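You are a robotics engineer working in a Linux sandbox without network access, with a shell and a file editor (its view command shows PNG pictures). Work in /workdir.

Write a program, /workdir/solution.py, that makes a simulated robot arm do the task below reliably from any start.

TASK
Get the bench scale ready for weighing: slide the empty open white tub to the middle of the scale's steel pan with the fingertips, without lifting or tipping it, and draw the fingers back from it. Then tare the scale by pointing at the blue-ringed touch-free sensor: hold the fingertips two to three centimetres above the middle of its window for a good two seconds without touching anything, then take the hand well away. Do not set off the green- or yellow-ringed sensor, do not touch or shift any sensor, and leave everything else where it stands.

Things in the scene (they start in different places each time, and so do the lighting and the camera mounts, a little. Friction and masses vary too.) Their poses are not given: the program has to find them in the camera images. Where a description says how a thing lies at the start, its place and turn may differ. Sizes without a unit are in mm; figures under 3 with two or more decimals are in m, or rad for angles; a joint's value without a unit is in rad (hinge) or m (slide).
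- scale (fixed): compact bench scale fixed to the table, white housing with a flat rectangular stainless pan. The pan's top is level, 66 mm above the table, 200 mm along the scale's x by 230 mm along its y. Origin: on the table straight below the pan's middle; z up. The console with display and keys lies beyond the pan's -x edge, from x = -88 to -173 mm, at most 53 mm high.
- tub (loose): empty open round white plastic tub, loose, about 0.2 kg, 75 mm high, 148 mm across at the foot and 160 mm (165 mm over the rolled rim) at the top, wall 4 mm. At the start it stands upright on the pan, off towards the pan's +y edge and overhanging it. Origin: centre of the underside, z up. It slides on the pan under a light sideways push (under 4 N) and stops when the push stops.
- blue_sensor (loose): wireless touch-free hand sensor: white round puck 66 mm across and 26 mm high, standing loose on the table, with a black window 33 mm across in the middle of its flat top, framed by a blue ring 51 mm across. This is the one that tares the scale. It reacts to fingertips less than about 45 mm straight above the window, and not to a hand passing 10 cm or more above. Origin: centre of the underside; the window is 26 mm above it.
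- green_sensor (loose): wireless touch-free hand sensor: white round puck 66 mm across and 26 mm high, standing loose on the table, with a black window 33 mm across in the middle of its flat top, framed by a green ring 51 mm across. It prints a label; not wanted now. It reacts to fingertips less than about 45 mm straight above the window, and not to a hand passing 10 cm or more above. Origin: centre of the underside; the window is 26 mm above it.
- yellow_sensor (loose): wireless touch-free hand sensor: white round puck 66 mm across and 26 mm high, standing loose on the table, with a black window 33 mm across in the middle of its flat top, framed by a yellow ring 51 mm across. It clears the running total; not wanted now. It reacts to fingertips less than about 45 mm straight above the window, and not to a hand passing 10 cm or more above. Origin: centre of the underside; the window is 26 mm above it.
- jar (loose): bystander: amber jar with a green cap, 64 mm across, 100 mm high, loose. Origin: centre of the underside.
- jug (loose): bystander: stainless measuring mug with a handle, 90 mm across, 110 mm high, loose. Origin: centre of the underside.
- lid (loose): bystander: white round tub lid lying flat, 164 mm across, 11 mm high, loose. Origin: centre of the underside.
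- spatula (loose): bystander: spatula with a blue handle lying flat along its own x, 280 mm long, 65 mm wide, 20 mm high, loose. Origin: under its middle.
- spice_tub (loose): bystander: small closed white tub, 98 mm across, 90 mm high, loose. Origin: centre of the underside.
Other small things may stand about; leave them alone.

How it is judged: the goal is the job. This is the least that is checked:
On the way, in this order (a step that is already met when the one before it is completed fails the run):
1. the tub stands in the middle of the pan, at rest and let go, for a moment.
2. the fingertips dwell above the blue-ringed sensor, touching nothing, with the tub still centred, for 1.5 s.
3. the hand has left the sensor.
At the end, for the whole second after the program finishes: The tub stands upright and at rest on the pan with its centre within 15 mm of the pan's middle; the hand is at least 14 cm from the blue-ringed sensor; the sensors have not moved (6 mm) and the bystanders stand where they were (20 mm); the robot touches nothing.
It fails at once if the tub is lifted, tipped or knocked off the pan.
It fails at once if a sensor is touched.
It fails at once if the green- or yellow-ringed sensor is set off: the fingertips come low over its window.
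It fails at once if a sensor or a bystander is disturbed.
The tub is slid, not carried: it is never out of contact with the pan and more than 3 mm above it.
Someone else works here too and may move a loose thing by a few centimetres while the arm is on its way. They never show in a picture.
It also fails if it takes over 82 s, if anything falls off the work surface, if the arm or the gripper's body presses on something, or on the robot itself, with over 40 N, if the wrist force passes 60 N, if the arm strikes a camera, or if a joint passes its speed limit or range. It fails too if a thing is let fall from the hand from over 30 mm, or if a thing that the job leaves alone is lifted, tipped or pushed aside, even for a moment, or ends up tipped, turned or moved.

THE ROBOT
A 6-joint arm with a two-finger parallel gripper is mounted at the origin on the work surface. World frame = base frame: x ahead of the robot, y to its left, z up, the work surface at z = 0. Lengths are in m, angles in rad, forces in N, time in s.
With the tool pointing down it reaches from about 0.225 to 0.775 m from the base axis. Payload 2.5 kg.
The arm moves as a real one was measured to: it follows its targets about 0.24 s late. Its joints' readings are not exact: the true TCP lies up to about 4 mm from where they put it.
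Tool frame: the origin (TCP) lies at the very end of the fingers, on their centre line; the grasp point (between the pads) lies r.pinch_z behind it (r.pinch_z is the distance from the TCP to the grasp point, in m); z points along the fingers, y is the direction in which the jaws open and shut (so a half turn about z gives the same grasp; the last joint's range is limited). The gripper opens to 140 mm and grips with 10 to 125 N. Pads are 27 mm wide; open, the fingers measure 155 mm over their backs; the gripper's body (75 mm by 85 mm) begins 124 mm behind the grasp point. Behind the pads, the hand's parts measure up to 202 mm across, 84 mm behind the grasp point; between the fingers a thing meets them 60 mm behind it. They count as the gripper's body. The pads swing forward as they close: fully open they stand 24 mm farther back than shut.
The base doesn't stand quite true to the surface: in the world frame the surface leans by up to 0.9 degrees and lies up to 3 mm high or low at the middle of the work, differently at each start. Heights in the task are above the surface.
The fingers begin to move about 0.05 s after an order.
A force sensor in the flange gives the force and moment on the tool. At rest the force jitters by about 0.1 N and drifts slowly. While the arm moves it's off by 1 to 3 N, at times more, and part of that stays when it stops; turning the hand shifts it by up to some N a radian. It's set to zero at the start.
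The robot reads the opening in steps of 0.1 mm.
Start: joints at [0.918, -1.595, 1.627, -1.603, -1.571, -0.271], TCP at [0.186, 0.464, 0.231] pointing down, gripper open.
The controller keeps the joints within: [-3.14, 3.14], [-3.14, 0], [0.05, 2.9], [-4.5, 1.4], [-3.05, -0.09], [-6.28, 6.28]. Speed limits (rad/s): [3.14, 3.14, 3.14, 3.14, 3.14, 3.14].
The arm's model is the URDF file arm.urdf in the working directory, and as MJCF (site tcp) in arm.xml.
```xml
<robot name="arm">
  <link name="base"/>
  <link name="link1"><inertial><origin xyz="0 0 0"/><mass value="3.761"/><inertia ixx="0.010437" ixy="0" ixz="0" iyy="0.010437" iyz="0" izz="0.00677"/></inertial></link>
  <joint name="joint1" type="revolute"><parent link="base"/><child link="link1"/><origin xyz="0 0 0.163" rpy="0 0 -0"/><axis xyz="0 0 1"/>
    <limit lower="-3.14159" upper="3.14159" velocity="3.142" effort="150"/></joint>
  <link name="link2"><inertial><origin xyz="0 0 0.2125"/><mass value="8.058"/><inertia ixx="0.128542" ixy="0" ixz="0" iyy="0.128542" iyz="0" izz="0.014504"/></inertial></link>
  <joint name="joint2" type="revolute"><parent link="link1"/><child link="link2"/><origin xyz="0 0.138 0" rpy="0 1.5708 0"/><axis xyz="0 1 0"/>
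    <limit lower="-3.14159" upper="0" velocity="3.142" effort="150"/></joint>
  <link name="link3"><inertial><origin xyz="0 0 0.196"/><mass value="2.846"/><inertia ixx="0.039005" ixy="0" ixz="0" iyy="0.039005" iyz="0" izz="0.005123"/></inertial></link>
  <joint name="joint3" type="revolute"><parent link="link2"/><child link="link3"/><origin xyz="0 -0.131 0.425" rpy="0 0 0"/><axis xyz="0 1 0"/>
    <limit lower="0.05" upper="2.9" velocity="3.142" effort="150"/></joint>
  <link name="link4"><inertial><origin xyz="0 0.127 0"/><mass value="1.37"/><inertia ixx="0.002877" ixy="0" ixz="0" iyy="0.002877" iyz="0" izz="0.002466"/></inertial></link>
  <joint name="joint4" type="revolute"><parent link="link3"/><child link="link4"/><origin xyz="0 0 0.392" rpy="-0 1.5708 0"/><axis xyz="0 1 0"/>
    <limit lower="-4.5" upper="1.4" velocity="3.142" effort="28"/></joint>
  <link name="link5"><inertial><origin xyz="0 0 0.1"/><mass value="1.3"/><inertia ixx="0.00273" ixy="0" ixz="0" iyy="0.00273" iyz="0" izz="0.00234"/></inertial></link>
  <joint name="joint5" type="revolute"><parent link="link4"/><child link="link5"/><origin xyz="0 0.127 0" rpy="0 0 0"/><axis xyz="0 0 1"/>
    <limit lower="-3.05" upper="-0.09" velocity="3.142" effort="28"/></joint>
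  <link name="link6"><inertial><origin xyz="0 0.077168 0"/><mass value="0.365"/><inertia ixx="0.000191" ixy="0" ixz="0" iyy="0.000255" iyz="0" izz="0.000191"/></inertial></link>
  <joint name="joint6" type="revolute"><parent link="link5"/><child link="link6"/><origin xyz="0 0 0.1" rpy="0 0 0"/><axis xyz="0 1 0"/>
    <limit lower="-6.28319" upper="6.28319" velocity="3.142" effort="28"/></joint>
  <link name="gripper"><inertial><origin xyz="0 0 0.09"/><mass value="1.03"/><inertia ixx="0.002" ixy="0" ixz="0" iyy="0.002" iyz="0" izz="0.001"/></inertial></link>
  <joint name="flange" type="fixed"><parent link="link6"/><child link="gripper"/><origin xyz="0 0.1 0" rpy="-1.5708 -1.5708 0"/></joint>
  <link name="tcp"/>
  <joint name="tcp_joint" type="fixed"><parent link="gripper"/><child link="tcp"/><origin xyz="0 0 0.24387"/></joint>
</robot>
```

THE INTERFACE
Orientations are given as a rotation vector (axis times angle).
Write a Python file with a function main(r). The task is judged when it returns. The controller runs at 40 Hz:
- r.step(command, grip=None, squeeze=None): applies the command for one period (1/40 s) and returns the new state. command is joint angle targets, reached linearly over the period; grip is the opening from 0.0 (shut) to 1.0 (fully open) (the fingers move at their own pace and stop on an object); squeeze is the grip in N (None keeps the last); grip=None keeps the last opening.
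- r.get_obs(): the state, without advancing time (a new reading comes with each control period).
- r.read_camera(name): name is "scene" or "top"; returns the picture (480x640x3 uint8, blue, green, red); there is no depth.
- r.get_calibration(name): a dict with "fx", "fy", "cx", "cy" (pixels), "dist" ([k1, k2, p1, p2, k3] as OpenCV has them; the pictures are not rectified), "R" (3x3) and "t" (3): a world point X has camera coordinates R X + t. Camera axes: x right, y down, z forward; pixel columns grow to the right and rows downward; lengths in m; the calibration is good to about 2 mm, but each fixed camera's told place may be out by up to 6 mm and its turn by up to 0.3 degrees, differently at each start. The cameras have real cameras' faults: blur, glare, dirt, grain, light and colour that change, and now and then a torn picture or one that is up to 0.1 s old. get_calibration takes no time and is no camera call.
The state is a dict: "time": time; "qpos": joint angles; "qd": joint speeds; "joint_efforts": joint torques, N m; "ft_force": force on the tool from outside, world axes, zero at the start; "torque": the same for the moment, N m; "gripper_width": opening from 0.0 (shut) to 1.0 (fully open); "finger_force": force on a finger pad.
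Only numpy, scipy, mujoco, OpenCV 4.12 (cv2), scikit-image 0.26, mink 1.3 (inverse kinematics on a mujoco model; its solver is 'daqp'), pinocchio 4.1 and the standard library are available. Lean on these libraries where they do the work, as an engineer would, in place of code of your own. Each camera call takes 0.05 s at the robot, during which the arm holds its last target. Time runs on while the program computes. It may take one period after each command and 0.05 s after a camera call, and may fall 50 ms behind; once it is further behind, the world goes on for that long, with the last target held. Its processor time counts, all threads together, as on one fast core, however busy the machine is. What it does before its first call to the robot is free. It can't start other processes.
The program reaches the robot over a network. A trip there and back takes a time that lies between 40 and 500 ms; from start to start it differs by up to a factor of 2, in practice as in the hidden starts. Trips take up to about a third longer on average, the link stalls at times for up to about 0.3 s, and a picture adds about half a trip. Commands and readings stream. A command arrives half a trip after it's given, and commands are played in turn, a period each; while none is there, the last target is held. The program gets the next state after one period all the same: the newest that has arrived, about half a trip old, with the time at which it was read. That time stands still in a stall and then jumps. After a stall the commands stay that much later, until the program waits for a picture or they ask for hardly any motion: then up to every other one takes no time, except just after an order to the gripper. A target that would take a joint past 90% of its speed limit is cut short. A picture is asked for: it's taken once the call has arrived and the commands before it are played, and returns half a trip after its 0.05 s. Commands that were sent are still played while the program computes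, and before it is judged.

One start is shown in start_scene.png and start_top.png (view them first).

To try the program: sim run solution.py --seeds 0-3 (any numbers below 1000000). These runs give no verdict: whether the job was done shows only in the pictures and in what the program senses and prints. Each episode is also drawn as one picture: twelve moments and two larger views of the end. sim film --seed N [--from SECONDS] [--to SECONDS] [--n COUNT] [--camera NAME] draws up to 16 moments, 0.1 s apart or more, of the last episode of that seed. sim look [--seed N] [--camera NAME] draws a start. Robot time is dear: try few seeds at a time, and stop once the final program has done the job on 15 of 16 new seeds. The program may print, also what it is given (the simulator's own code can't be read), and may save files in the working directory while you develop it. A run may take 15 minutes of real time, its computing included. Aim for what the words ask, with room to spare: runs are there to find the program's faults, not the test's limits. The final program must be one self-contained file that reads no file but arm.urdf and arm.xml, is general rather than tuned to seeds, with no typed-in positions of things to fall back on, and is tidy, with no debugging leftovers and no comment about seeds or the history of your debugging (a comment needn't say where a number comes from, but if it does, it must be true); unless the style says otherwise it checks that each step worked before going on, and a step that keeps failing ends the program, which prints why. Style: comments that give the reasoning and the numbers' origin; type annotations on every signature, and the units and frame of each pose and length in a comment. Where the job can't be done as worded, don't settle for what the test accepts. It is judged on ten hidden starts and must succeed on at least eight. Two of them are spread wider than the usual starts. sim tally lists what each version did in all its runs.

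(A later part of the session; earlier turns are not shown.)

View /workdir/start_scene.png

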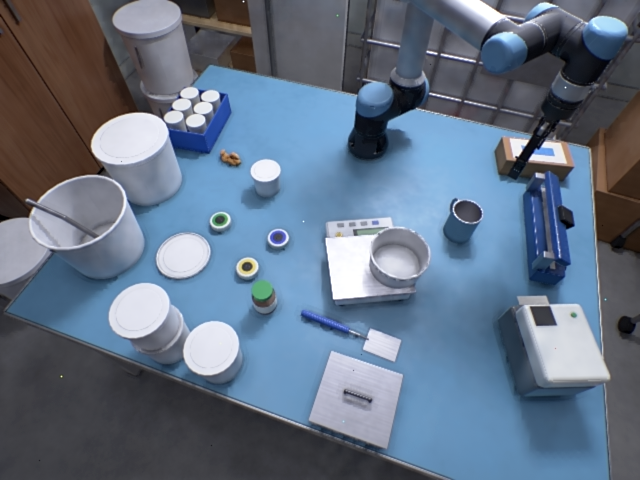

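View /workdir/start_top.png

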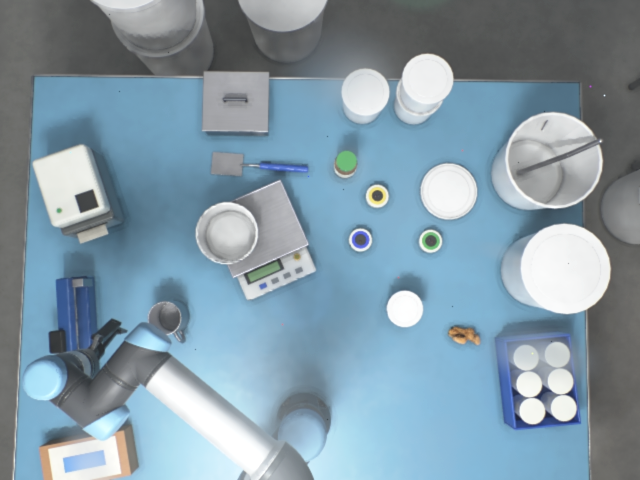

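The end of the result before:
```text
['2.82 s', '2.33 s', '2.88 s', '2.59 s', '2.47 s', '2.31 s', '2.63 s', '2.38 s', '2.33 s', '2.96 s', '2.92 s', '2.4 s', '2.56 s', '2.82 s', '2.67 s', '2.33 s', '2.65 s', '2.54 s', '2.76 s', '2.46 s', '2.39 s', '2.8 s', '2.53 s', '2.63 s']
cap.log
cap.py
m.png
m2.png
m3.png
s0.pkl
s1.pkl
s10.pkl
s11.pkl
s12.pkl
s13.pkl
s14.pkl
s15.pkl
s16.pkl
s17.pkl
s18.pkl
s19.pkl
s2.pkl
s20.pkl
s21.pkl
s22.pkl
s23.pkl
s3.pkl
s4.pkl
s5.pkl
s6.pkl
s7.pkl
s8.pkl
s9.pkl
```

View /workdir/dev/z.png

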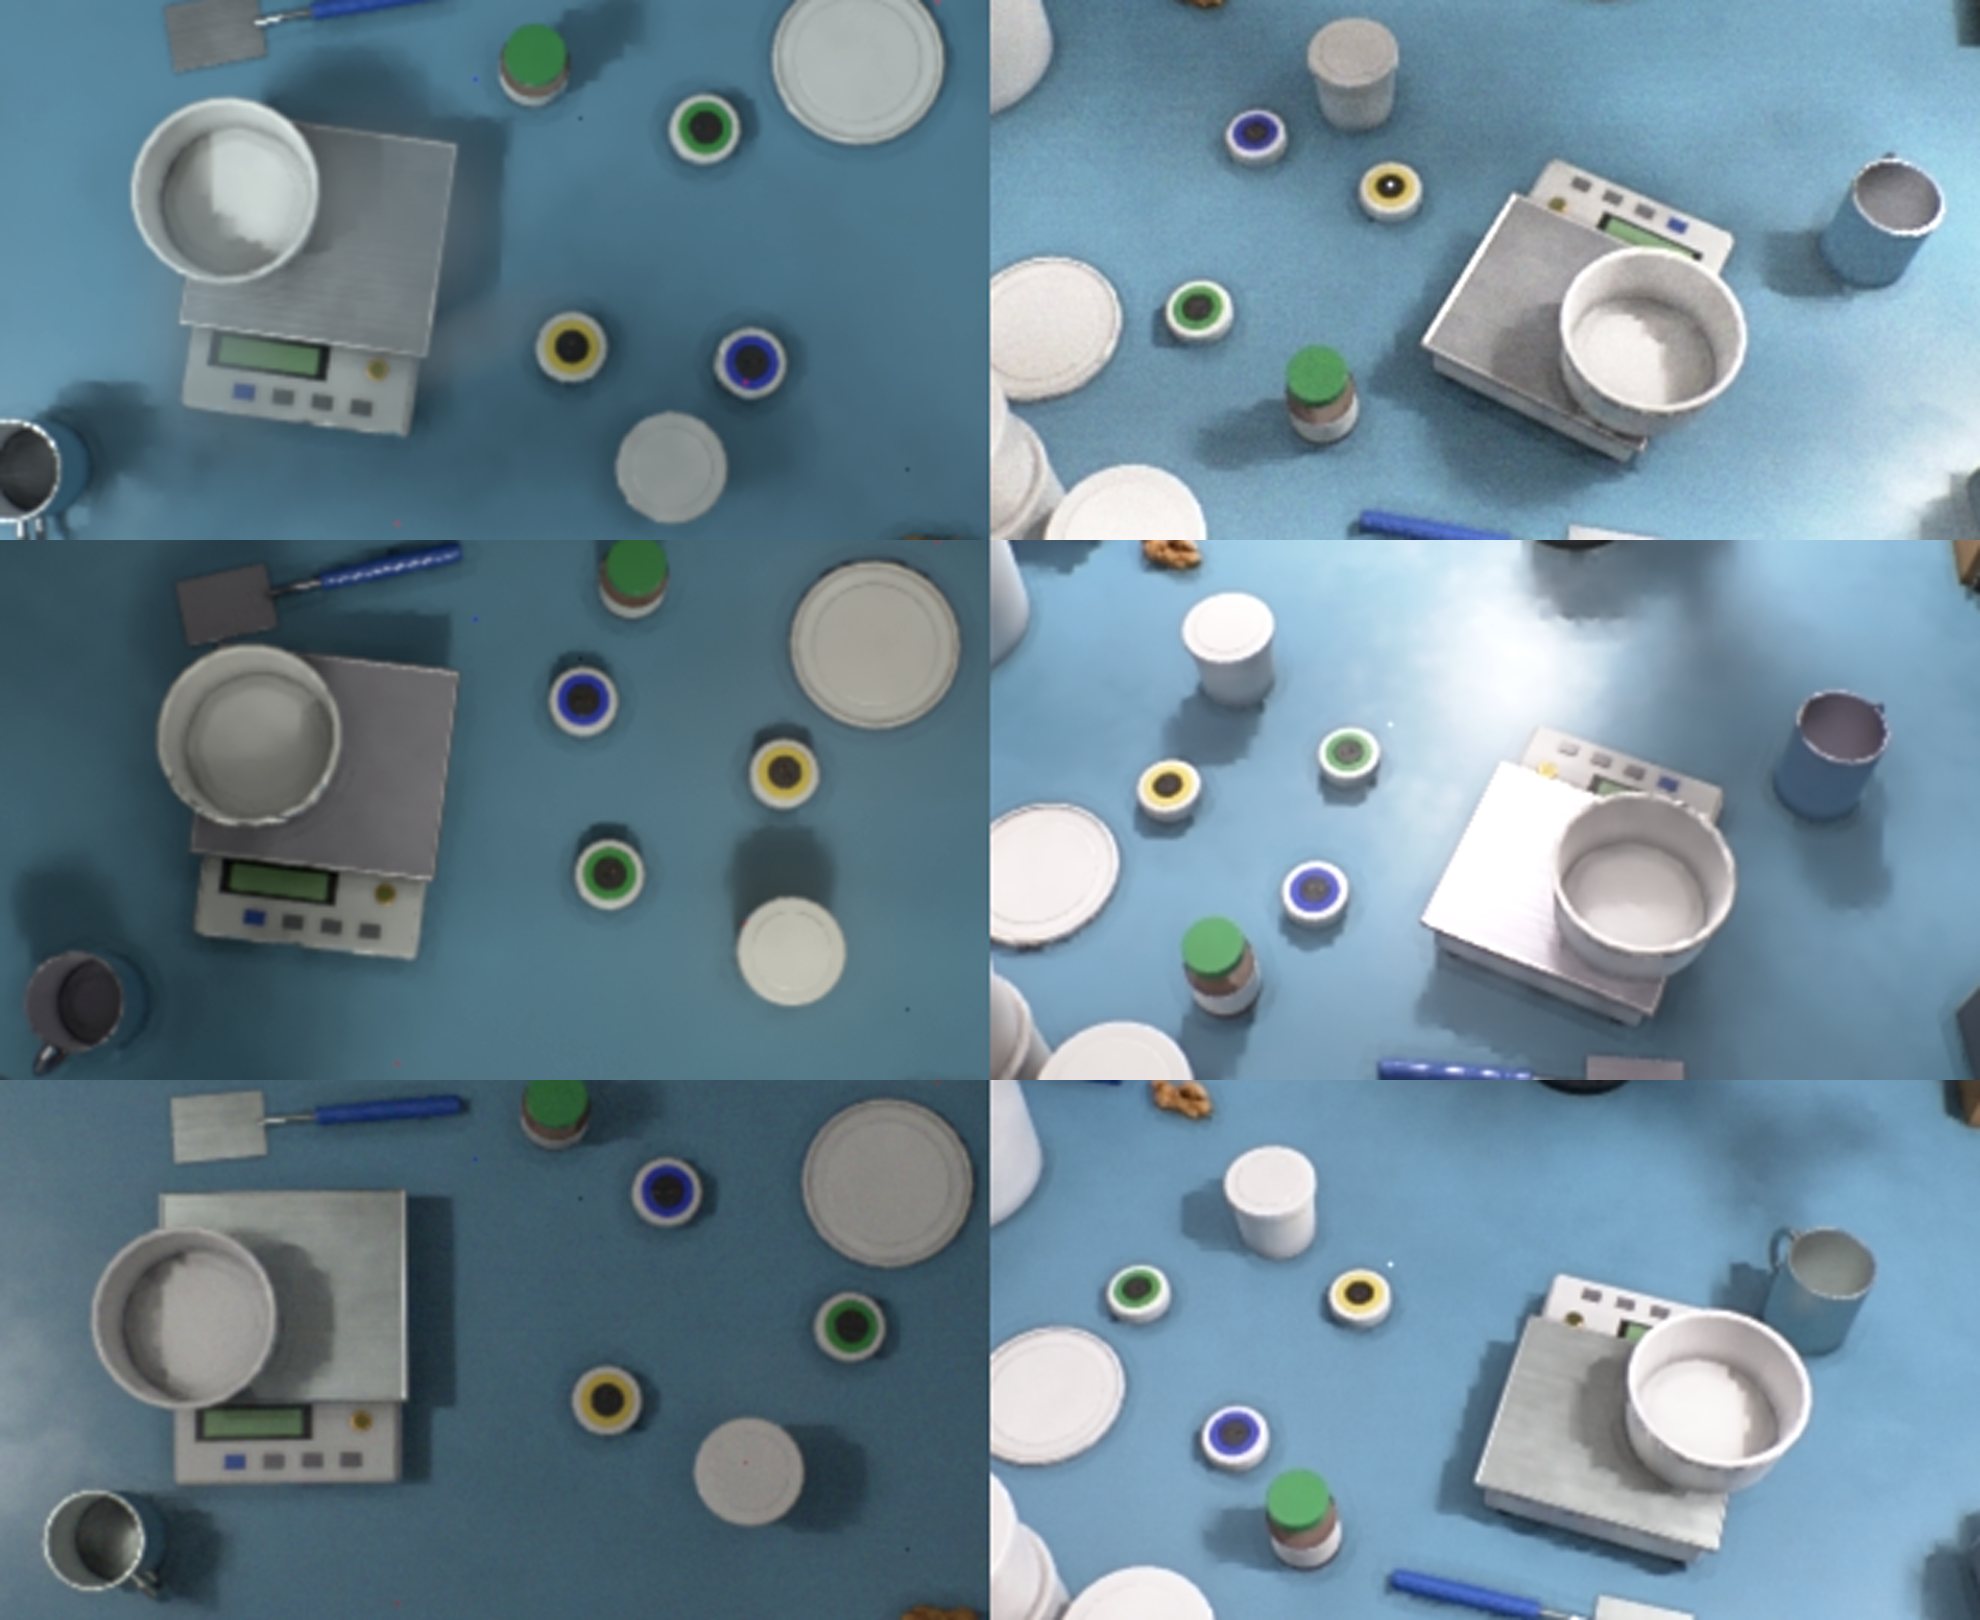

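```bash
cd /workdir; cat > dev/v0.py <<'E'
import pickle,cv2,numpy as np,sys,time
def rect(img,cal,z,org,shape,res):
    K=np.array([[cal['fx'],0,cal['cx']],[0,cal['fy'],cal['cy']],[0,0,1]])
    R,t=np.array(cal['R']),np.array(cal['t'])
    H=np.column_stack([R[:,0]*res,R[:,1]*res,R@[org[0],org[1],z]+t])
    mx,my=cv2.initUndistortRectifyMap(K,np.array(cal['dist'],float),np.linalg.inv(H),np.eye(3),shape,cv2.CV_32FC1)
    return cv2.remap(img,mx,my,cv2.INTER_CUBIC,borderMode=cv2.BORDER_REPLICATE)
def field(p):
    p=cv2.GaussianBlur(np.log(np.maximum(p,0)+20),(0,0),0.8)
    gx=cv2.Sobel(p,cv2.CV_32F,1,0,scale=1/8);gy=cv2.Sobel(p,cv2.CV_32F,0,1,scale=1/8)
    a=(gx*gx-gy*gy).mean(2);b=(2*gx*gy).mean(2);m=np.hypot(a,b)
    w=1/(m+0.02**2)
    return a*w,b*w
def circ(f,r):
    n=int(r)+3;y,x=np.mgrid[-n:n+1,-n:n+1];w=np.exp(-(np.hypot(x,y)-r)**2/(2*.6**2));w/=w.sum();th=2*np.arctan2(y,x)
    return cv2.filter2D(f[0],-1,(w*np.cos(th)).astype('f'))+cv2.filter2D(f[1],-1,(w*np.sin(th)).astype('f'))
if __name__=='__main__':
  T=[]
  for s in range(24):
    d=pickle.load(open(f'dev/s{s}.pkl','rb'))
    ims={c:np.median(d[c],0).astype('f') for c in('top','scene')}
    if s==0:
        for c in ims: print(-d[c+'_cal']['R'].T@d[c+'_cal']['t'])
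    res=.003;org=np.array([.15,-.55]);out=[]
    for z,r in((.141,.081),(.110,.044),(.09,.049),(.1,.031)):
        S=[circ(field(rect(ims[c],d[c+'_cal'],z,org,(240,370),res)),r/res) for c in ims]
        J=np.minimum(S[0],cv2.dilate(S[1],np.ones((11,11))))+.3*S[0]
        _,v,_,l=cv2.minMaxLoc(J);J2=J.copy();cv2.circle(J2,l,12,0,-1)
        p=org+np.array(l)*res;out.append(f'{p.round(3)} {v:.2f}/{J2.max():.2f}')
        if z==.141 and s<24:
            T.append([rect(ims[c],d[c+'_cal'],z,p-[.16,.22],(220,240),.0015) for c in ims])
    print(s,*out,sep=' | ')
  im=np.vstack([np.hstack(sum(T[i:i+4],[])) for i in range(0,24,4)])
  cv2.imwrite('dev/z.png',np.clip(im,0,255).astype('u1'))
E
python dev/v0.py
```

View /workdir/dev/z.png

```text
[ 0.34625038 -0.0613196   1.72902499]
[1.09204378 0.16963866 1.07198698]
0 | [0.573 0.197] 1.16/0.41 | [0.33  0.386] 1.08/1.00 | [ 0.327 -0.193] 1.22/0.77 | [ 0.696 -0.076] 1.02/0.84
1 | [0.492 0.239] 0.99/0.48 | [0.336 0.353] 1.02/0.90 | [ 0.387 -0.304] 1.25/0.80 | [ 0.714 -0.118] 0.97/0.77
2 | [0.537 0.197] 1.11/0.64 | [0.366 0.377] 1.10/1.03 | [ 0.417 -0.34 ] 1.20/0.86 | [ 0.714 -0.073] 0.98/0.73
3 | [0.495 0.191] 1.14/0.45 | [0.318 0.35 ] 1.09/0.90 | [ 0.336 -0.295] 1.21/0.85 | [ 0.789 -0.109] 0.99/0.72
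4 | [0.564 0.2  ] 1.11/0.43 | [0.33  0.356] 1.03/1.01 | [ 0.381 -0.289] 1.24/0.76 | [ 0.729 -0.145] 1.01/0.69
5 | [0.522 0.224] 1.16/0.60 | [0.318 0.377] 1.11/1.01 | [ 0.357 -0.247] 1.25/0.86 | [ 0.711 -0.079] 1.00/0.74
6 | [0.558 0.2  ] 1.07/0.43 | [0.333 0.374] 1.08/1.02 | [ 0.375 -0.292] 1.26/0.84 | [ 0.75 -0.16] 1.01/0.82
7 | [0.528 0.245] 1.15/0.56 | [0.309 0.365] 1.10/1.03 | [ 0.333 -0.274] 1.22/0.82 | [ 0.699 -0.103] 1.04/0.63
8 | [0.525 0.245] 1.12/0.47 | [0.33  0.362] 1.08/0.64 | [ 0.339 -0.283] 0.95/0.87 | [ 0.711 -0.148] 0.82/0.68
9 | [0.492 0.245] 1.14/0.58 | [ 0.342 -0.25 ] 1.08/0.87 | [ 0.342 -0.253] 1.25/0.61 | [ 0.768 -0.094] 0.97/0.65
10 | [0.561 0.17 ] 1.03/0.43 | [ 0.336 -0.268] 0.99/0.92 | [ 0.333 -0.271] 1.24/0.75 | [ 0.759 -0.127] 0.97/0.66
11 | [0.489 0.224] 1.09/0.41 | [0.303 0.383] 0.92/0.87 | [ 0.348 -0.31 ] 1.22/0.79 | [ 0.762 -0.118] 0.93/0.67
12 | [0.51  0.236] 0.96/0.51 | [ 0.405 -0.241] 1.05/1.01 | [ 0.405 -0.244] 1.26/0.76 | [ 0.783 -0.067] 0.96/0.68
13 | [0.531 0.251] 1.06/0.53 | [0.336 0.332] 1.10/0.99 | [ 0.393 -0.253] 1.21/0.73 | [ 0.729 -0.085] 0.98/0.70
14 | [0.531 0.197] 1.11/0.38 | [0.3   0.323] 1.05/1.00 | [ 0.309 -0.274] 1.25/0.83 | [ 0.732 -0.139] 0.96/0.68
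15 | [0.549 0.227] 1.06/0.54 | [0.297 0.329] 1.12/0.97 | [ 0.336 -0.307] 1.25/0.90 | [ 0.75 -0.1 ] 0.99/0.86
16 | [0.537 0.179] 1.10/0.38 | [0.276 0.347] 1.00/0.93 | [ 0.513 -0.277] 1.20/0.76 | [ 0.705 -0.103] 0.79/0.60
17 | [0.522 0.179] 1.07/0.59 | [0.288 0.356] 1.01/0.76 | [ 0.342 -0.253] 1.24/0.76 | [ 0.699 -0.13 ] 0.84/0.70
18 | [0.558 0.224] 0.97/0.38 | [0.33  0.353] 1.11/0.96 | [ 0.261 -0.355] 1.26/0.79 | [ 0.762 -0.085] 0.98/0.75
19 | [0.525 0.251] 1.09/0.52 | [ 0.336 -0.238] 1.12/1.06 | [ 0.336 -0.238] 1.25/0.75 | [ 0.711 -0.094] 0.93/0.73
20 | [0.498 0.182] 1.09/0.51 | [ 0.345 -0.274] 1.07/1.05 | [ 0.345 -0.277] 1.23/0.82 | [ 0.774 -0.139] 0.93/0.67
21 | [0.57  0.239] 1.12/0.65 | [0.327 0.341] 1.05/0.94 | [ 0.39  -0.238] 1.22/0.76 | [ 0.78  -0.076] 0.92/0.72
22 | [0.498 0.194] 1.14/0.59 | [0.306 0.41 ] 0.94/0.92 | [ 0.336 -0.274] 1.20/0.72 | [ 0.699 -0.151] 1.04/0.69
23 | [0.507 0.209] 1.10/0.49 | [0.306 0.353] 1.09/1.09 | [ 0.387 -0.277] 1.25/0.80 | [ 0.771 -0.043] 0.93/0.68
```

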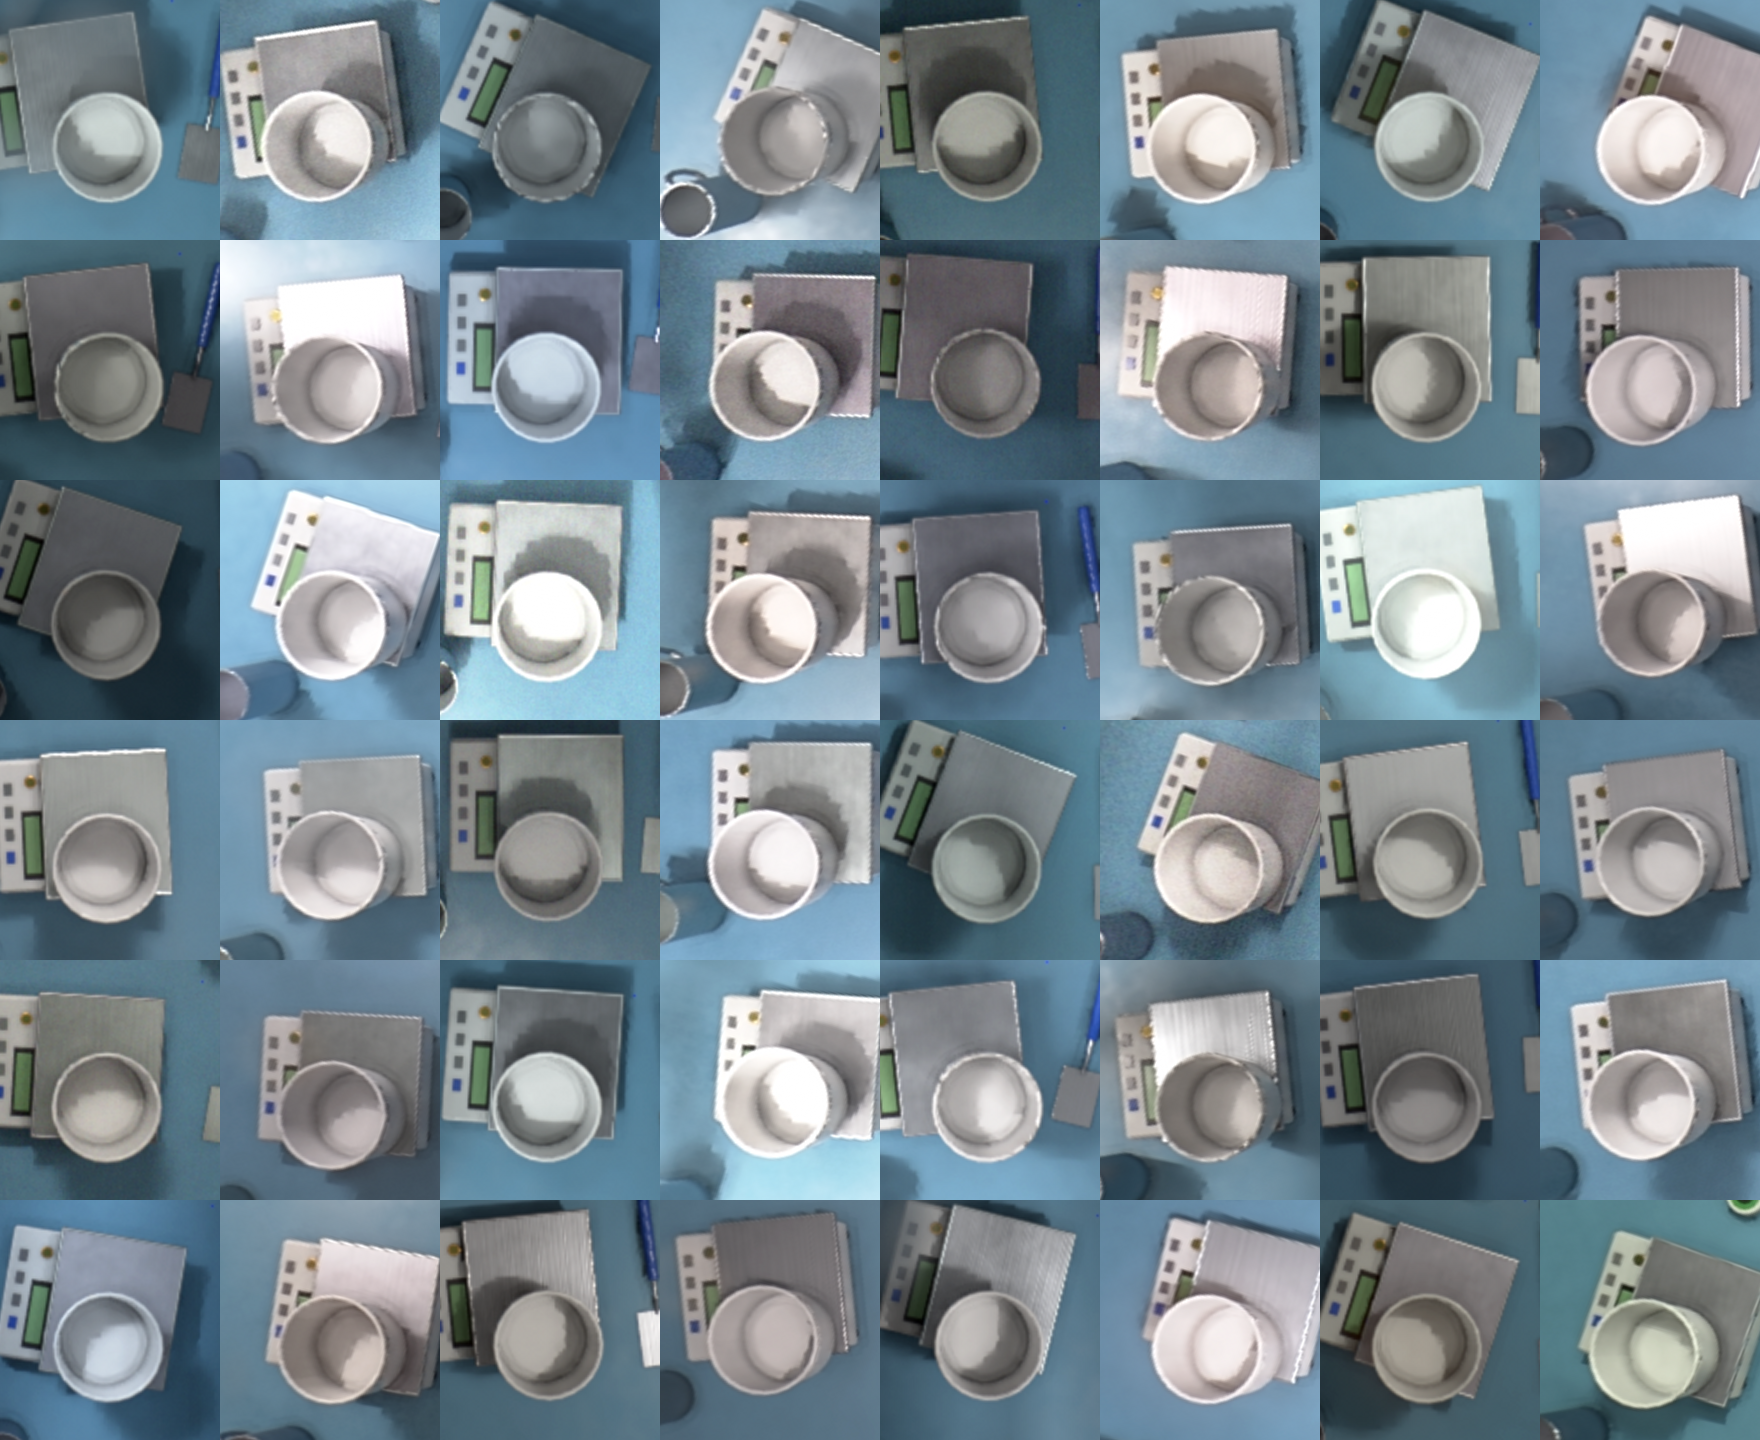

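```bash
cd /workdir; cat > dev/vis.py <<'E'
from __future__ import annotations

from dataclasses import dataclass
from functools import cached_property
from typing import Any, Callable

import cv2
import mink
import mujoco
import numpy as np
from scipy import ndimage, optimize
from scipy.spatial.transform import Rotation, Slerp

Array = np.ndarray

# ---- Sizes from the task sheet (m; heights above the table) ----
PAN_Z = 0.066
PAN_HALF = np.array([0.100, 0.115])  # along the scale's x and y
CONSOLE_END = -0.173  # along the scale's x
TUB_HEIGHT = 0.075
TUB_FOOT_R, TUB_TOP_R, TUB_RIM_R = 0.074, 0.080, 0.0825
RIM_Z = PAN_Z + TUB_HEIGHT
SENSOR_Z = 0.026
WINDOW_R, RING_R, SENSOR_R = 0.0165, 0.0255, 0.033
JUG_R, JUG_Z = 0.045, 0.110
JAR_R, JAR_Z = 0.032, 0.100
SPICE_R, SPICE_Z = 0.049, 0.090

# ---- Vision ----
# Searched area (world x, y in m): what the arm reaches ahead of its base.
BENCH_MIDDLE, BENCH_HALF = np.array([0.48, 0.0]), np.array([0.36, 0.60])
COARSE, FINE = 0.003, 0.0015  # m per plan-view pixel; a camera pixel covers about 0.003
# How far the two cameras may disagree on a place (m): each may be off by 6 mm and
# 0.3 degrees, and the table's height error shifts the slanted view as well.
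DISAGREE = 0.018


class Failure(Exception):
    """A step that could not be done; the message says why."""


def unit(angle: float | Array) -> Array:
    """Horizontal unit vector(s) at `angle` (rad from world x)."""
    return np.stack([np.cos(angle), np.sin(angle)], axis=-1)


def turned(points: Array, angle: float) -> Array:
    """Plane points (..., 2) turned about the origin by `angle` (rad)."""
    c, s = np.cos(angle), np.sin(angle)
    return points @ np.array([[c, s], [-s, c]])


@dataclass
class Outline:
    """Edge samples of a flat shape in its own frame."""

    points: Array  # (n, 2), m
    normals: Array  # (n,), rad

    @staticmethod
    def circles(*radii: float) -> Outline:
        """Concentric circles (radii in m), sampled about every 2 mm."""
        angles = [np.linspace(0, 2 * np.pi, int(np.pi * r / 0.001), endpoint=False) for r in radii]
        return Outline(np.vstack([r * unit(a) for r, a in zip(radii, angles)]), np.concatenate(angles))

    @staticmethod
    def pan(with_console: bool) -> Outline:
        """The pan's four edges in the scale's frame; the console's end tells its x from its y."""
        hx, hy = PAN_HALF
        xs, ys = np.arange(-hx + 0.004, hx - 0.003, 0.002), np.arange(-hy + 0.004, hy - 0.003, 0.002)
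        across = [np.column_stack([np.full_like(ys, x), ys]) for x in [hx, -hx] + [CONSOLE_END] * with_console]
        along = [np.column_stack([xs, np.full_like(xs, y)]) for y in (hy, -hy)]
        normals = np.repeat([0.0, np.pi / 2], [len(ys) * len(across), len(xs) * len(along)])
        return Outline(np.vstack(across + along), normals)


@dataclass
class Plan:
    """A picture resampled onto a level plane: columns run along world x, rows along world y."""

    image: Array  # float BGR
    corner: Array  # world x, y (m) of pixel (0, 0)
    step: float  # m per pixel

    @cached_property
    def grid(self) -> Array:
        """World x, y (m) of every pixel: (rows, columns, 2)."""
        rows, columns = np.indices(self.image.shape[:2])
        return self.corner + self.step * np.dstack([columns, rows])

    def distance(self, point: Array) -> Array:
        """Every pixel's distance (m) from the world x, y `point` (m)."""
        return np.hypot(*(self.grid - point).transpose(2, 0, 1))

    def sample(self, layer: Array, points: Array) -> Array:
        """A one-channel `layer` of this plan, interpolated at world x, y `points` (n, 2; m)."""
        return ndimage.map_coordinates(layer, ((points - self.corner) / self.step).T[::-1], order=1)

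    @cached_property
    def edges(self) -> Array:
        """Complex edge field: squared contrast per mm, at twice the gradient's angle.

        Doubling the angle drops the edge's polarity, which the lighting flips on steel.
        Dividing by the local brightness makes dark and bright pictures alike.
        """
        smooth = cv2.GaussianBlur(self.image, (0, 0), 0.0015 / self.step)
        light = cv2.GaussianBlur(self.image.mean(axis=2), (0, 0), 0.015 / self.step) + 20
        gx, gy = (cv2.Sobel(smooth, cv2.CV_32F, *d, scale=1 / (8000 * self.step)) for d in ((1, 0), (0, 1)))
        return ((gx * gx - gy * gy).mean(axis=2) + 2j * (gx * gy).mean(axis=2)) / light**2

    @cached_property
    def directions(self) -> Array:
        """The edge field capped at 1 above the grain (0.6 % per mm): faint edges count in full."""
        return self.edges / (np.abs(self.edges) + 0.006**2)

    def match(self, outline: Outline, angle: float = 0.0) -> Array:
        """For every pixel, the share of `outline` (turned by `angle`, rad) seen when centred there."""
        cells = np.rint(turned(outline.points, angle) / self.step).astype(int)
        half = np.abs(cells).max()
        kernel = np.zeros((2 * half + 1,) * 2, np.complex64)
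        np.add.at(kernel, (cells[:, 1] + half, cells[:, 0] + half), np.exp(2j * (outline.normals + angle)))
        return sum(
            cv2.filter2D(part(self.directions).astype(np.float32), -1, part(kernel) / len(cells),
                         borderType=cv2.BORDER_CONSTANT)
            for part in (np.real, np.imag))

    def peak(self, score: Array) -> tuple[Array, float]:
        """World x, y (m) and value of the best pixel of `score`."""
        index = np.unravel_index(np.argmax(score), score.shape)
        return self.grid[index], float(score[index])

    def fit(self, outline: Outline, guess: Array) -> tuple[Array, float]:
        """Sub-pixel pose of `outline` near `guess` (world x, y in m, optionally yaw in rad),
        and the share of the outline that is seen there."""
        strength = np.abs(self.edges)
        # A softer cap than in `directions` keeps the crest of each edge, yet tames glints.
        crests = self.edges / (strength + 1e-9) * np.log1p(strength / 0.012**2)
        scale = np.array([0.002, 0.002, 0.015])[:len(guess)]

        def agreement(field: Array, pose: Array) -> float:
            angle = pose[2] if len(pose) > 2 else 0.0
            seen = self.sample(field, pose[:2] + turned(outline.points, angle))
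            return float(np.mean((seen * np.exp(-2j * (outline.normals + angle))).real))

        simplex = np.vstack([np.zeros(len(guess)), np.eye(len(guess))])
        best = optimize.minimize(lambda u: -agreement(crests, guess + u * scale), simplex[0], method="Nelder-Mead",
                                 options={"initial_simplex": simplex, "xatol": 0.05, "fatol": 1e-3})
        pose = guess + best.x * scale
        return pose, agreement(self.directions, pose)


@dataclass
class View:
    """One camera's picture with its calibration. Places read from it are in that camera's
    idea of the world frame, which is off by up to about 15 mm."""

    image: Array  # float BGR
    calibration: dict[str, Any]

    def plan(self, z: float, middle: Array, half: float | Array, step: float) -> Plan:
        """The plane at height `z` within `half` of the world x, y `middle`, `step` per pixel (all m)."""
        c = self.calibration
        rotation, corner = np.asarray(c["R"]), middle - half
        to_camera = np.column_stack([rotation[:, :2] * step, rotation @ [*corner, z] + c["t"]])
        lens = np.array([[c["fx"], 0, c["cx"]], [0, c["fy"], c["cy"]], [0, 0, 1]])
        size = tuple(int(n) + 1 for n in np.broadcast_to(2 * half / step, 2))
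        maps = cv2.initUndistortRectifyMap(lens, np.asarray(c["dist"], float), np.linalg.inv(to_camera),
                                           np.eye(3), size, cv2.CV_32FC1)
        image = cv2.remap(self.image, *maps, cv2.INTER_CUBIC, borderMode=cv2.BORDER_REPLICATE)
        return Plan(np.clip(image, 0, 255), corner, step)


def in_both(top: Array, scene: Array) -> Array:
    """Combine two COARSE score maps: high where the top view has a match and the scene view has
    one close by. A shape at another height falls apart between the views and drops out."""
    reach = 2 * round(DISAGREE / COARSE) + 1
    near = cv2.dilate(scene, cv2.getStructuringElement(cv2.MORPH_ELLIPSE, (reach, reach)))
    return (top + np.minimum(top, near) + near) / 3


def find_circle(views: dict[str, View], radius: float, z: float, apart_from: list[Array]) -> tuple[Array, float]:
    """World x, y (m, top camera) and score of the best level circle of `radius` at height `z` (m)
    that is not one of the things already found at `apart_from` (world x, y in m)."""
    top, scene = (views[name].plan(z, BENCH_MIDDLE, BENCH_HALF, COARSE) for name in ("top", "scene"))
    outline = Outline.circles(radius)
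    score = in_both(top.match(outline), scene.match(outline))
    for place in apart_from:
        score[top.distance(place) < radius + 0.02] = 0
    return top.peak(score)


def fit_tub(view: View, near: Array, reach: float) -> tuple[Array, float]:
    """World x, y (m) and score of the tub's rim within `reach` (m) of `near` (world x, y in m)."""
    plan = view.plan(RIM_Z, near, reach + TUB_RIM_R + 0.015, FINE)
    rim = Outline.circles(TUB_RIM_R)
    guess, _ = plan.peak(plan.match(rim) * (plan.distance(near) < reach))
    return plan.fit(rim, guess)


def find_pan(views: dict[str, View], tub: Array) -> Array:
    """Rough pose (world x, y in m, yaw in rad; top camera) of the pan under the tub at `tub` (m)."""
    top, scene = (views[name].plan(PAN_Z, tub, 0.30, COARSE) for name in ("top", "scene"))
    whole, pan = Outline.pan(with_console=True), Outline.pan(with_console=False)
    best_score, best_pose = -1.0, np.zeros(3)
    for yaw in np.radians(np.arange(-90, 90, 3)):
        under_tub = (np.abs(turned(top.grid - tub, -yaw)) < PAN_HALF + 0.01).all(axis=2)
        place, score = top.peak(in_both(top.match(whole, yaw), scene.match(pan, yaw)) * under_tub)
        if score > best_score:
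            best_score, best_pose = score, np.array([*place, yaw])
    return best_pose


def fit_pan(view: View, near: Array, reach: float) -> tuple[Array, float]:
    """Pose (world x, y in m, yaw in rad) and score of the pan within `reach` (m) of the pose `near`."""
    plan = view.plan(PAN_Z, near[:2], reach + np.linalg.norm(PAN_HALF) + 0.01, FINE)
    pan = Outline.pan(with_console=False)
    guess, _ = plan.peak(plan.match(pan, near[2]) * (plan.distance(near[:2]) < reach))
    return plan.fit(pan, np.array([*guess, near[2]]))


def ring_colours(image: Array) -> dict[str, Array]:
    """How blue, green and yellow each pixel is: the margin of those channels over the rest,
    as a share of the brightness."""
    blue, green, red = image.transpose(2, 0, 1) / (image.max(axis=2) + 20)
    return {"blue": blue - green - np.abs(green - red), "green": green - np.maximum(blue, red), "yellow": np.minimum(green, red) - blue}


def fit_sensor(view: View, colour: str, near: Array, half: float | Array) -> tuple[Array, float]:
    """World x, y (m) and score of the sensor with a `colour` ring within `half` (m) of `near` (m)."""
    plan = view.plan(SENSOR_Z, near, half + SENSOR_R + 0.01, COARSE)
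    tint = np.maximum(ring_colours(plan.image)[colour], 0)
    radius = COARSE * np.hypot(*np.mgrid[-12:13, -12:13])

    def zone(layer: Array, inner: float, outer: float) -> Array:
        kernel = ((radius >= inner) & (radius < outer)).astype(np.float32)
        return cv2.filter2D(layer, -1, kernel / kernel.sum())

    # The colour must be in the ring only: that tells a sensor from the jar's green cap.
    ringed = zone(tint, WINDOW_R, RING_R) - np.maximum(zone(tint, 0, 0.012), zone(tint, RING_R + 0.003, SENSOR_R))
    circles = Outline.circles(WINDOW_R, RING_R, SENSOR_R)
    guess, v = plan.peak(np.maximum(ringed, 0) * plan.match(circles))
    fine = view.plan(SENSOR_Z, guess, SENSOR_R + 0.02, FINE)
    return (*fine.fit(Outline.circles(WINDOW_R, RING_R), guess), v, np.maximum(ringed, 0) * plan.match(circles)*(plan.distance(guess)>0.03))
E
cat > dev/t1.py <<'E'
import sys,pickle,time; sys.path.insert(0,'dev')
from vis import *
cv2.setNumThreads(1)
np.set_printoptions(precision=1,suppress=True,sign=' ',floatmode='fixed')
T=[]
for s in range(24):
    d=pickle.load(open(f'dev/s{s}.pkl','rb'))
    V={c:View(np.median(d[c],0).astype('f'),d[c+'_cal']) for c in('top','scene')}
    t=time.process_time()
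    tub,sc=find_circle(V,TUB_RIM_R,RIM_Z,[])
    pan=find_pan(V,tub); t1=time.process_time()-t
    tu={c:fit_tub(V[c],tub,.025) for c in V}; pa={c:fit_pan(V[c],pan,.025 if c=='scene' else .008) for c in V}
    rel={c:turned(tu[c][0]-pa[c][0][:2],-pa['top'][0][2])*1e3 for c in V}
    print(s,f"{sc:.2f} tub {tu['top'][1]:.2f} {tu['scene'][1]:.2f} pan {pa['top'][1]:.2f} {pa['scene'][1]:.2f} yaw {np.degrees(pa['top'][0][2]):.1f} {np.degrees(pa['scene'][0][2]):.1f}",rel['top'],rel['scene']-rel['top'],'pandiff',(pa['scene'][0]-pa['top'][0])[:2]*1e3,f'{t1:.2f} {time.process_time()-t:.2f}')
    for col in('blue','green','yellow'):
        a=fit_sensor(V['top'],col,BENCH_MIDDLE,BENCH_HALF);b=fit_sensor(V['scene'],col,BENCH_MIDDLE,BENCH_HALF)
        print('      ',col,a[0]*1e3,(b[0]-a[0])*1e3,f'{a[1]:.2f} {b[1]:.2f} | {a[2]:.3f}/{a[3].max():.3f} {b[2]:.3f}/{b[3].max():.3f}')
E
python dev/t1.py > dev/o.txt; grep tub dev/o.txt; grep -v tub dev/o.txt | sort -s -k1,1
```

```text
0 0.94 tub 0.98 0.96 pan 0.76 0.57 yaw -8.3 -7.9 [ 18.3  77.8] [-1.4  0.5] pandiff [-15.4  -2.5] 0.72 0.78
1 0.77 tub 0.89 0.68 pan 0.74 0.61 yaw 23.7 24.1 [-10.5  61.6] [ 0.0 -0.6] pandiff [  8.7 -10.0] 1.17 1.27
2 0.93 tub 0.96 0.92 pan 0.71 0.52 yaw -5.2 -4.9 [  5.5  71.6] [ 1.2 -1.7] pandiff [-10.3   5.3] 1.15 1.24
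3 0.92 tub 0.96 0.95 pan 0.76 0.53 yaw 21.4 21.2 [-24.7  75.3] [-13.3  -1.5] pandiff [ 14.3  11.0] 1.03 1.12
4 0.87 tub 0.96 0.81 pan 0.79 0.66 yaw -6.1 -5.6 [  6.4  60.0] [-0.8  2.3] pandiff [-2.3  0.4] 1.09 1.18
5 0.95 tub 0.97 0.96 pan 0.77 0.67 yaw 0.9 1.9 [-26.5  60.4] [-1.4  0.7] pandiff [-1.4 -3.0] 1.22 1.32
6 0.83 tub 0.94 0.79 pan 0.77 0.67 yaw 4.5 4.5 [ 29.7  68.7] [-1.0 -0.6] pandiff [ 4.0  5.0] 1.03 1.10
7 0.95 tub 0.98 0.97 pan 0.73 0.59 yaw -0.6 -0.9 [-11.9  74.9] [-0.8  0.2] pandiff [-6.4  4.4] 1.16 1.24
8 0.93 tub 0.99 0.93 pan 0.74 0.60 yaw 18.3 18.3 [ 21.8  60.5] [ 0.8  1.4] pandiff [ 7.1 -0.8] 0.93 1.01
9 0.95 tub 0.95 0.97 pan 0.71 0.62 yaw 2.1 2.7 [-18.4  67.8] [ 0.4 -0.4] pandiff [-9.4  2.4] 0.98 1.06
10 0.82 tub 0.95 0.75 pan 0.79 0.64 yaw -3.8 -3.4 [  1.0  53.6] [-0.2  0.2] pandiff [ 1.6  4.2] 0.94 1.01
11 0.86 tub 0.95 0.81 pan 0.64 0.61 yaw -7.8 -7.4 [-21.3  75.6] [-0.5  1.8] pandiff [ 7.1 -3.9] 1.23 1.33
12 0.83 tub 0.94 0.79 pan 0.82 0.54 yaw -2.5 -2.9 [-9.8 56.8] [ 2.2 -0.5] pandiff [ 1.9 -3.7] 1.10 1.20
13 0.90 tub 0.89 0.95 pan 0.79 0.68 yaw 0.8 0.0 [-24.1  79.3] [-0.4 -0.4] pandiff [-7.4 -2.2] 1.27 1.36
14 0.94 tub 0.99 0.94 pan 0.76 0.56 yaw 21.1 21.2 [  7.9  66.7] [-1.5  0.5] pandiff [ 5.1 -0.2] 1.23 1.32
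15 0.88 tub 0.93 0.92 pan 0.82 0.53 yaw -7.1 -6.5 [  5.1  53.1] [ 1.0 -5.3] pandiff [ 1.8  2.7] 1.17 1.27
16 0.90 tub 0.98 0.89 pan 0.78 0.56 yaw 2.8 3.2 [  7.1  50.6] [ 0.6 -0.7] pandiff [  6.1  12.5] 1.00 1.08
17 0.88 tub 0.99 0.86 pan 0.76 0.66 yaw 4.1 4.7 [-17.6  60.9] [-0.5  0.6] pandiff [ 9.7 -7.4] 1.07 1.15
18 0.79 tub 0.94 0.74 pan 0.74 0.66 yaw -5.8 -6.4 [ 26.8  65.6] [-1.1 -1.0] pandiff [ 3.4  2.1] 1.22 1.31
19 0.88 tub 0.97 0.89 pan 0.69 0.59 yaw -6.2 -6.2 [-11.9  70.3] [-0.2  0.5] pandiff [-9.4 -4.1] 1.24 1.33
20 0.84 tub 0.99 0.80 pan 0.79 0.62 yaw 9.6 9.1 [-6.3 52.0] [-4.2  0.4] pandiff [ 8.8  3.6] 1.12 1.22
21 0.92 tub 0.87 0.97 pan 0.72 0.50 yaw -5.7 -5.7 [  8.8  79.1] [-4.6 -0.1] pandiff [-4.1 -7.9] 1.22 1.31
22 0.90 tub 0.84 0.96 pan 0.70 0.53 yaw 13.9 13.8 [-1.8 79.1] [ 0.5 -1.0] pandiff [-3.5  6.0] 1.19 1.28
23 0.92 tub 0.96 0.93 pan 0.87 0.59 yaw 18.0 18.4 [-6.9 53.6] [-2.9 -0.4] pandiff [-1.6  9.0] 1.18 1.27
       blue [ 424.4 -274.7] [-13.0  -2.6] 0.99 0.97 | 0.363/0.003 0.245/0.006
       blue [ 536.9 -239.8] [11.1 -8.2] 0.99 0.97 | 0.343/0.004 0.269/0.004
       blue [ 555.8 -281.1] [-4.2  9.3] 0.99 0.98 | 0.397/0.007 0.271/0.004
       blue [ 517.2 -422.3] [ 5.0  8.6] 0.99 0.98 | 0.386/0.005 0.252/0.007
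       blue [ 619.5 -100.7] [ 0.5  0.4] 0.99 0.97 | 0.381/0.004 0.271/0.006
       blue [ 523.8 -156.0] [ 4.2 -3.0] 0.99 0.97 | 0.382/0.005 0.278/0.007
       blue [527.1 -99.9] [ 4.8  4.1] 0.99 0.97 | 0.438/0.007 0.274/0.006
       blue [ 498.3 -154.6] [-5.1  4.8] 0.99 0.98 | 0.384/0.004 0.234/0.005
       blue [ 435.0 -210.0] [ 7.4  1.6] 0.98 0.76 | 0.397/0.005 0.125/0.005
       blue [ 692.9 -180.2] [-7.2  4.1] 0.99 0.98 | 0.375/0.005 0.333/0.005
       blue [ 482.8 -156.1] [ 4.4  3.5] 0.99 0.96 | 0.399/0.008 0.264/0.010
       blue [ 466.5 -357.5] [ 6.3 -1.8] 0.95 0.97 | 0.113/0.003 0.234/0.005
       blue [ 546.1 -118.9] [ 2.6 -4.1] 0.99 0.97 | 0.397/0.006 0.234/0.007
       blue [ 660.0 -190.0] [-6.6 -0.9] 0.99 0.98 | 0.387/0.003 0.294/0.003
       blue [510.1 -98.5] [ 3.6  1.1] 0.99 0.96 | 0.328/0.004 0.283/0.009
       blue [ 530.6 -140.8] [ 5.3  0.3] 0.99 0.98 | 0.350/0.004 0.238/0.004
       blue [ 412.5 -245.7] [  6.8  14.7] 0.99 0.95 | 0.362/0.006 0.191/0.003
       blue [ 454.3 -315.1] [16.1 -6.1] 0.99 0.97 | 0.381/0.006 0.198/0.004
       blue [ 362.3 -282.7] [ 5.3  3.4] 0.99 0.95 | 0.381/0.005 0.203/0.006
       blue [ 399.3 -460.9] [-6.2 -4.0] 0.95 0.90 | 0.287/0.011 0.188/0.007
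       blue [ 474.1 -390.1] [ 0.2  4.1] 0.99 0.94 | 0.382/0.007 0.104/0.003
       blue [ 514.4 -495.6] [-9.3 -8.5] 0.99 0.91 | 0.426/0.004 0.134/0.005
       blue [ 486.0 -459.6] [-4.4  7.4] 0.99 0.95 | 0.421/0.006 0.270/0.008
       blue [ 695.2 -105.8] [-5.2  8.0] 0.99 0.98 | 0.338/0.008 0.269/0.004
       green [ 645.3 -235.9] [-11.6  -2.4] 0.99 0.98 | 0.310/0.004 0.207/0.002
       green [ 491.2 -389.7] [11.1 -7.7] 0.99 0.98 | 0.284/0.007 0.176/0.004
       green [ 492.0 -436.6] [-1.8 12.0] 0.99 0.98 | 0.331/0.004 0.156/0.003
       green [ 447.3 -179.5] [ 5.7  7.1] 0.99 0.98 | 0.304/0.004 0.193/0.003
       green [ 453.5 -127.0] [-1.3 -1.6] 0.99 0.97 | 0.309/0.003 0.130/0.002
       green [ 638.3 -189.4] [ 4.9 -2.2] 0.99 0.98 | 0.259/0.004 0.188/0.002
       green [ 459.8 -394.9] [ 5.2  4.3] 0.99 0.98 | 0.275/0.003 0.181/0.003
       green [ 544.8 -366.1] [-4.5  5.6] 0.99 0.98 | 0.326/0.002 0.148/0.004
       green [ 478.8 -350.2] [ 241.7  206.3] 0.99 0.20 | 0.325/0.002 0.004/0.003
       green [ 466.6 -343.6] [-6.9  3.7] 0.99 0.98 | 0.304/0.002 0.171/0.003
       green [ 438.0 -359.4] [ 5.7  3.9] 0.99 0.98 | 0.274/0.003 0.146/0.003
       green [ 586.3 -240.7] [ 6.3 -1.7] 0.98 0.98 | 0.217/0.003 0.160/0.005
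       green [ 619.2 -184.2] [ 1.4 -4.4] 0.99 0.98 | 0.309/0.003 0.177/0.003
       green [ 528.7 -361.6] [-6.4 -0.3] 0.99 0.98 | 0.292/0.003 0.154/0.004
       green [ 470.6 -338.0] [ 3.4  2.1] 0.99 0.98 | 0.286/0.004 0.155/0.003
       green [ 475.5 -409.8] [ 7.5  3.8] 0.98 0.98 | 0.224/0.004 0.132/0.002
       green [ 633.0 -224.8] [  5.9  14.8] 0.99 0.96 | 0.296/0.003 0.082/0.001
       green [ 454.7 -196.1] [15.0 -6.4] 0.99 0.97 | 0.324/0.003 0.181/0.002
       green [ 425.0 -395.5] [ 4.3  3.4] 0.99 0.98 | 0.292/0.002 0.150/0.004
       green [ 432.7 -109.1] [-8.1 -4.0] 0.99 0.98 | 0.302/0.002 0.172/0.003
       green [ 607.2 -276.2] [ 0.3  3.2] 0.99 0.96 | 0.288/0.003 0.086/0.004
       green [ 664.2 -230.3] [-7.6 -7.5] 0.99 0.95 | 0.324/0.002 0.105/0.002
       green [ 458.0 -114.6] [-3.5  6.4] 0.99 0.98 | 0.302/0.003 0.196/0.005
       green [602.6 -54.2] [-4.8  7.7] 0.99 0.98 | 0.293/0.002 0.238/0.008
       yellow [ 440.2 -108.1] [-14.1  -2.5] 0.99 0.96 | 0.354/0.009 0.143/0.014
       yellow [ 581.8 -153.3] [11.1 -8.8] 0.98 0.97 | 0.340/0.015 0.188/0.009
       yellow [ 474.0 -142.4] [-4.9  7.2] 0.99 0.96 | 0.344/0.017 0.125/0.015
       yellow [ 605.4 -213.1] [ 2.6  6.8] 0.99 0.98 | 0.324/0.010 0.162/0.012
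       yellow [ 552.0 -292.4] [ 1.0 -1.5] 0.98 0.97 | 0.289/0.017 0.163/0.007
       yellow [ 483.1 -322.1] [ 6.3 -3.2] 0.99 0.97 | 0.306/0.006 0.135/0.008
       yellow [ 440.7 -162.5] [ 4.6  4.0] 0.98 0.97 | 0.330/0.019 0.140/0.011
       yellow [ 585.2 -214.3] [-5.3  4.5] 0.99 0.98 | 0.312/0.013 0.185/0.015
       yellow [ 582.0 -262.2] [ 7.2  2.2] 0.99 0.63 | 0.318/0.016 0.021/0.008
       yellow [ 464.1 -130.7] [-8.0  2.8] 0.98 0.97 | 0.343/0.017 0.131/0.011
       yellow [ 652.4 -212.9] [ 5.6  4.4] 0.99 0.98 | 0.319/0.015 0.184/0.010
       yellow [ 455.7 -133.3] [ 7.3 -1.7] 0.93 0.93 | 0.165/0.016 0.099/0.014
       yellow [ 459.1 -343.3] [ 2.7 -4.5] 0.99 0.97 | 0.300/0.016 0.121/0.005
       yellow [ 461.2 -129.5] [-6.7 -1.5] 0.99 0.97 | 0.331/0.011 0.140/0.007
       yellow [ 612.5 -178.8] [ 2.6  1.0] 0.98 0.98 | 0.327/0.009 0.149/0.007
       yellow [ 631.6 -131.7] [ 4.5 -0.3] 0.99 0.98 | 0.308/0.011 0.195/0.011
       yellow [ 522.0 -392.5] [  5.9  16.0] 0.99 0.94 | 0.275/0.013 0.109/0.002
       yellow [ 604.3 -153.8] [13.7 -6.7] 0.99 0.97 | 0.367/0.013 0.171/0.006
       yellow [ 684.1 -194.3] [ 1.4  0.3] 0.98 0.98 | 0.316/0.013 0.196/0.009
       yellow [ 625.3 -184.8] [-7.9 -5.0] 0.99 0.98 | 0.319/0.013 0.167/0.008
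       yellow [ 452.2 -165.2] [ 2.7  4.7] 0.99 0.90 | 0.336/0.008 0.094/0.016
       yellow [529.7 -94.8] [-9.1 -8.2] 0.99 0.95 | 0.322/0.016 0.155/0.004
       yellow [ 615.7 -217.8] [-3.6  7.3] 0.98 0.97 | 0.328/0.011 0.155/0.012
       yellow [ 494.5 -330.0] [-4.7  7.5] 0.99 0.97 | 0.236/0.021 0.103/0.015
```

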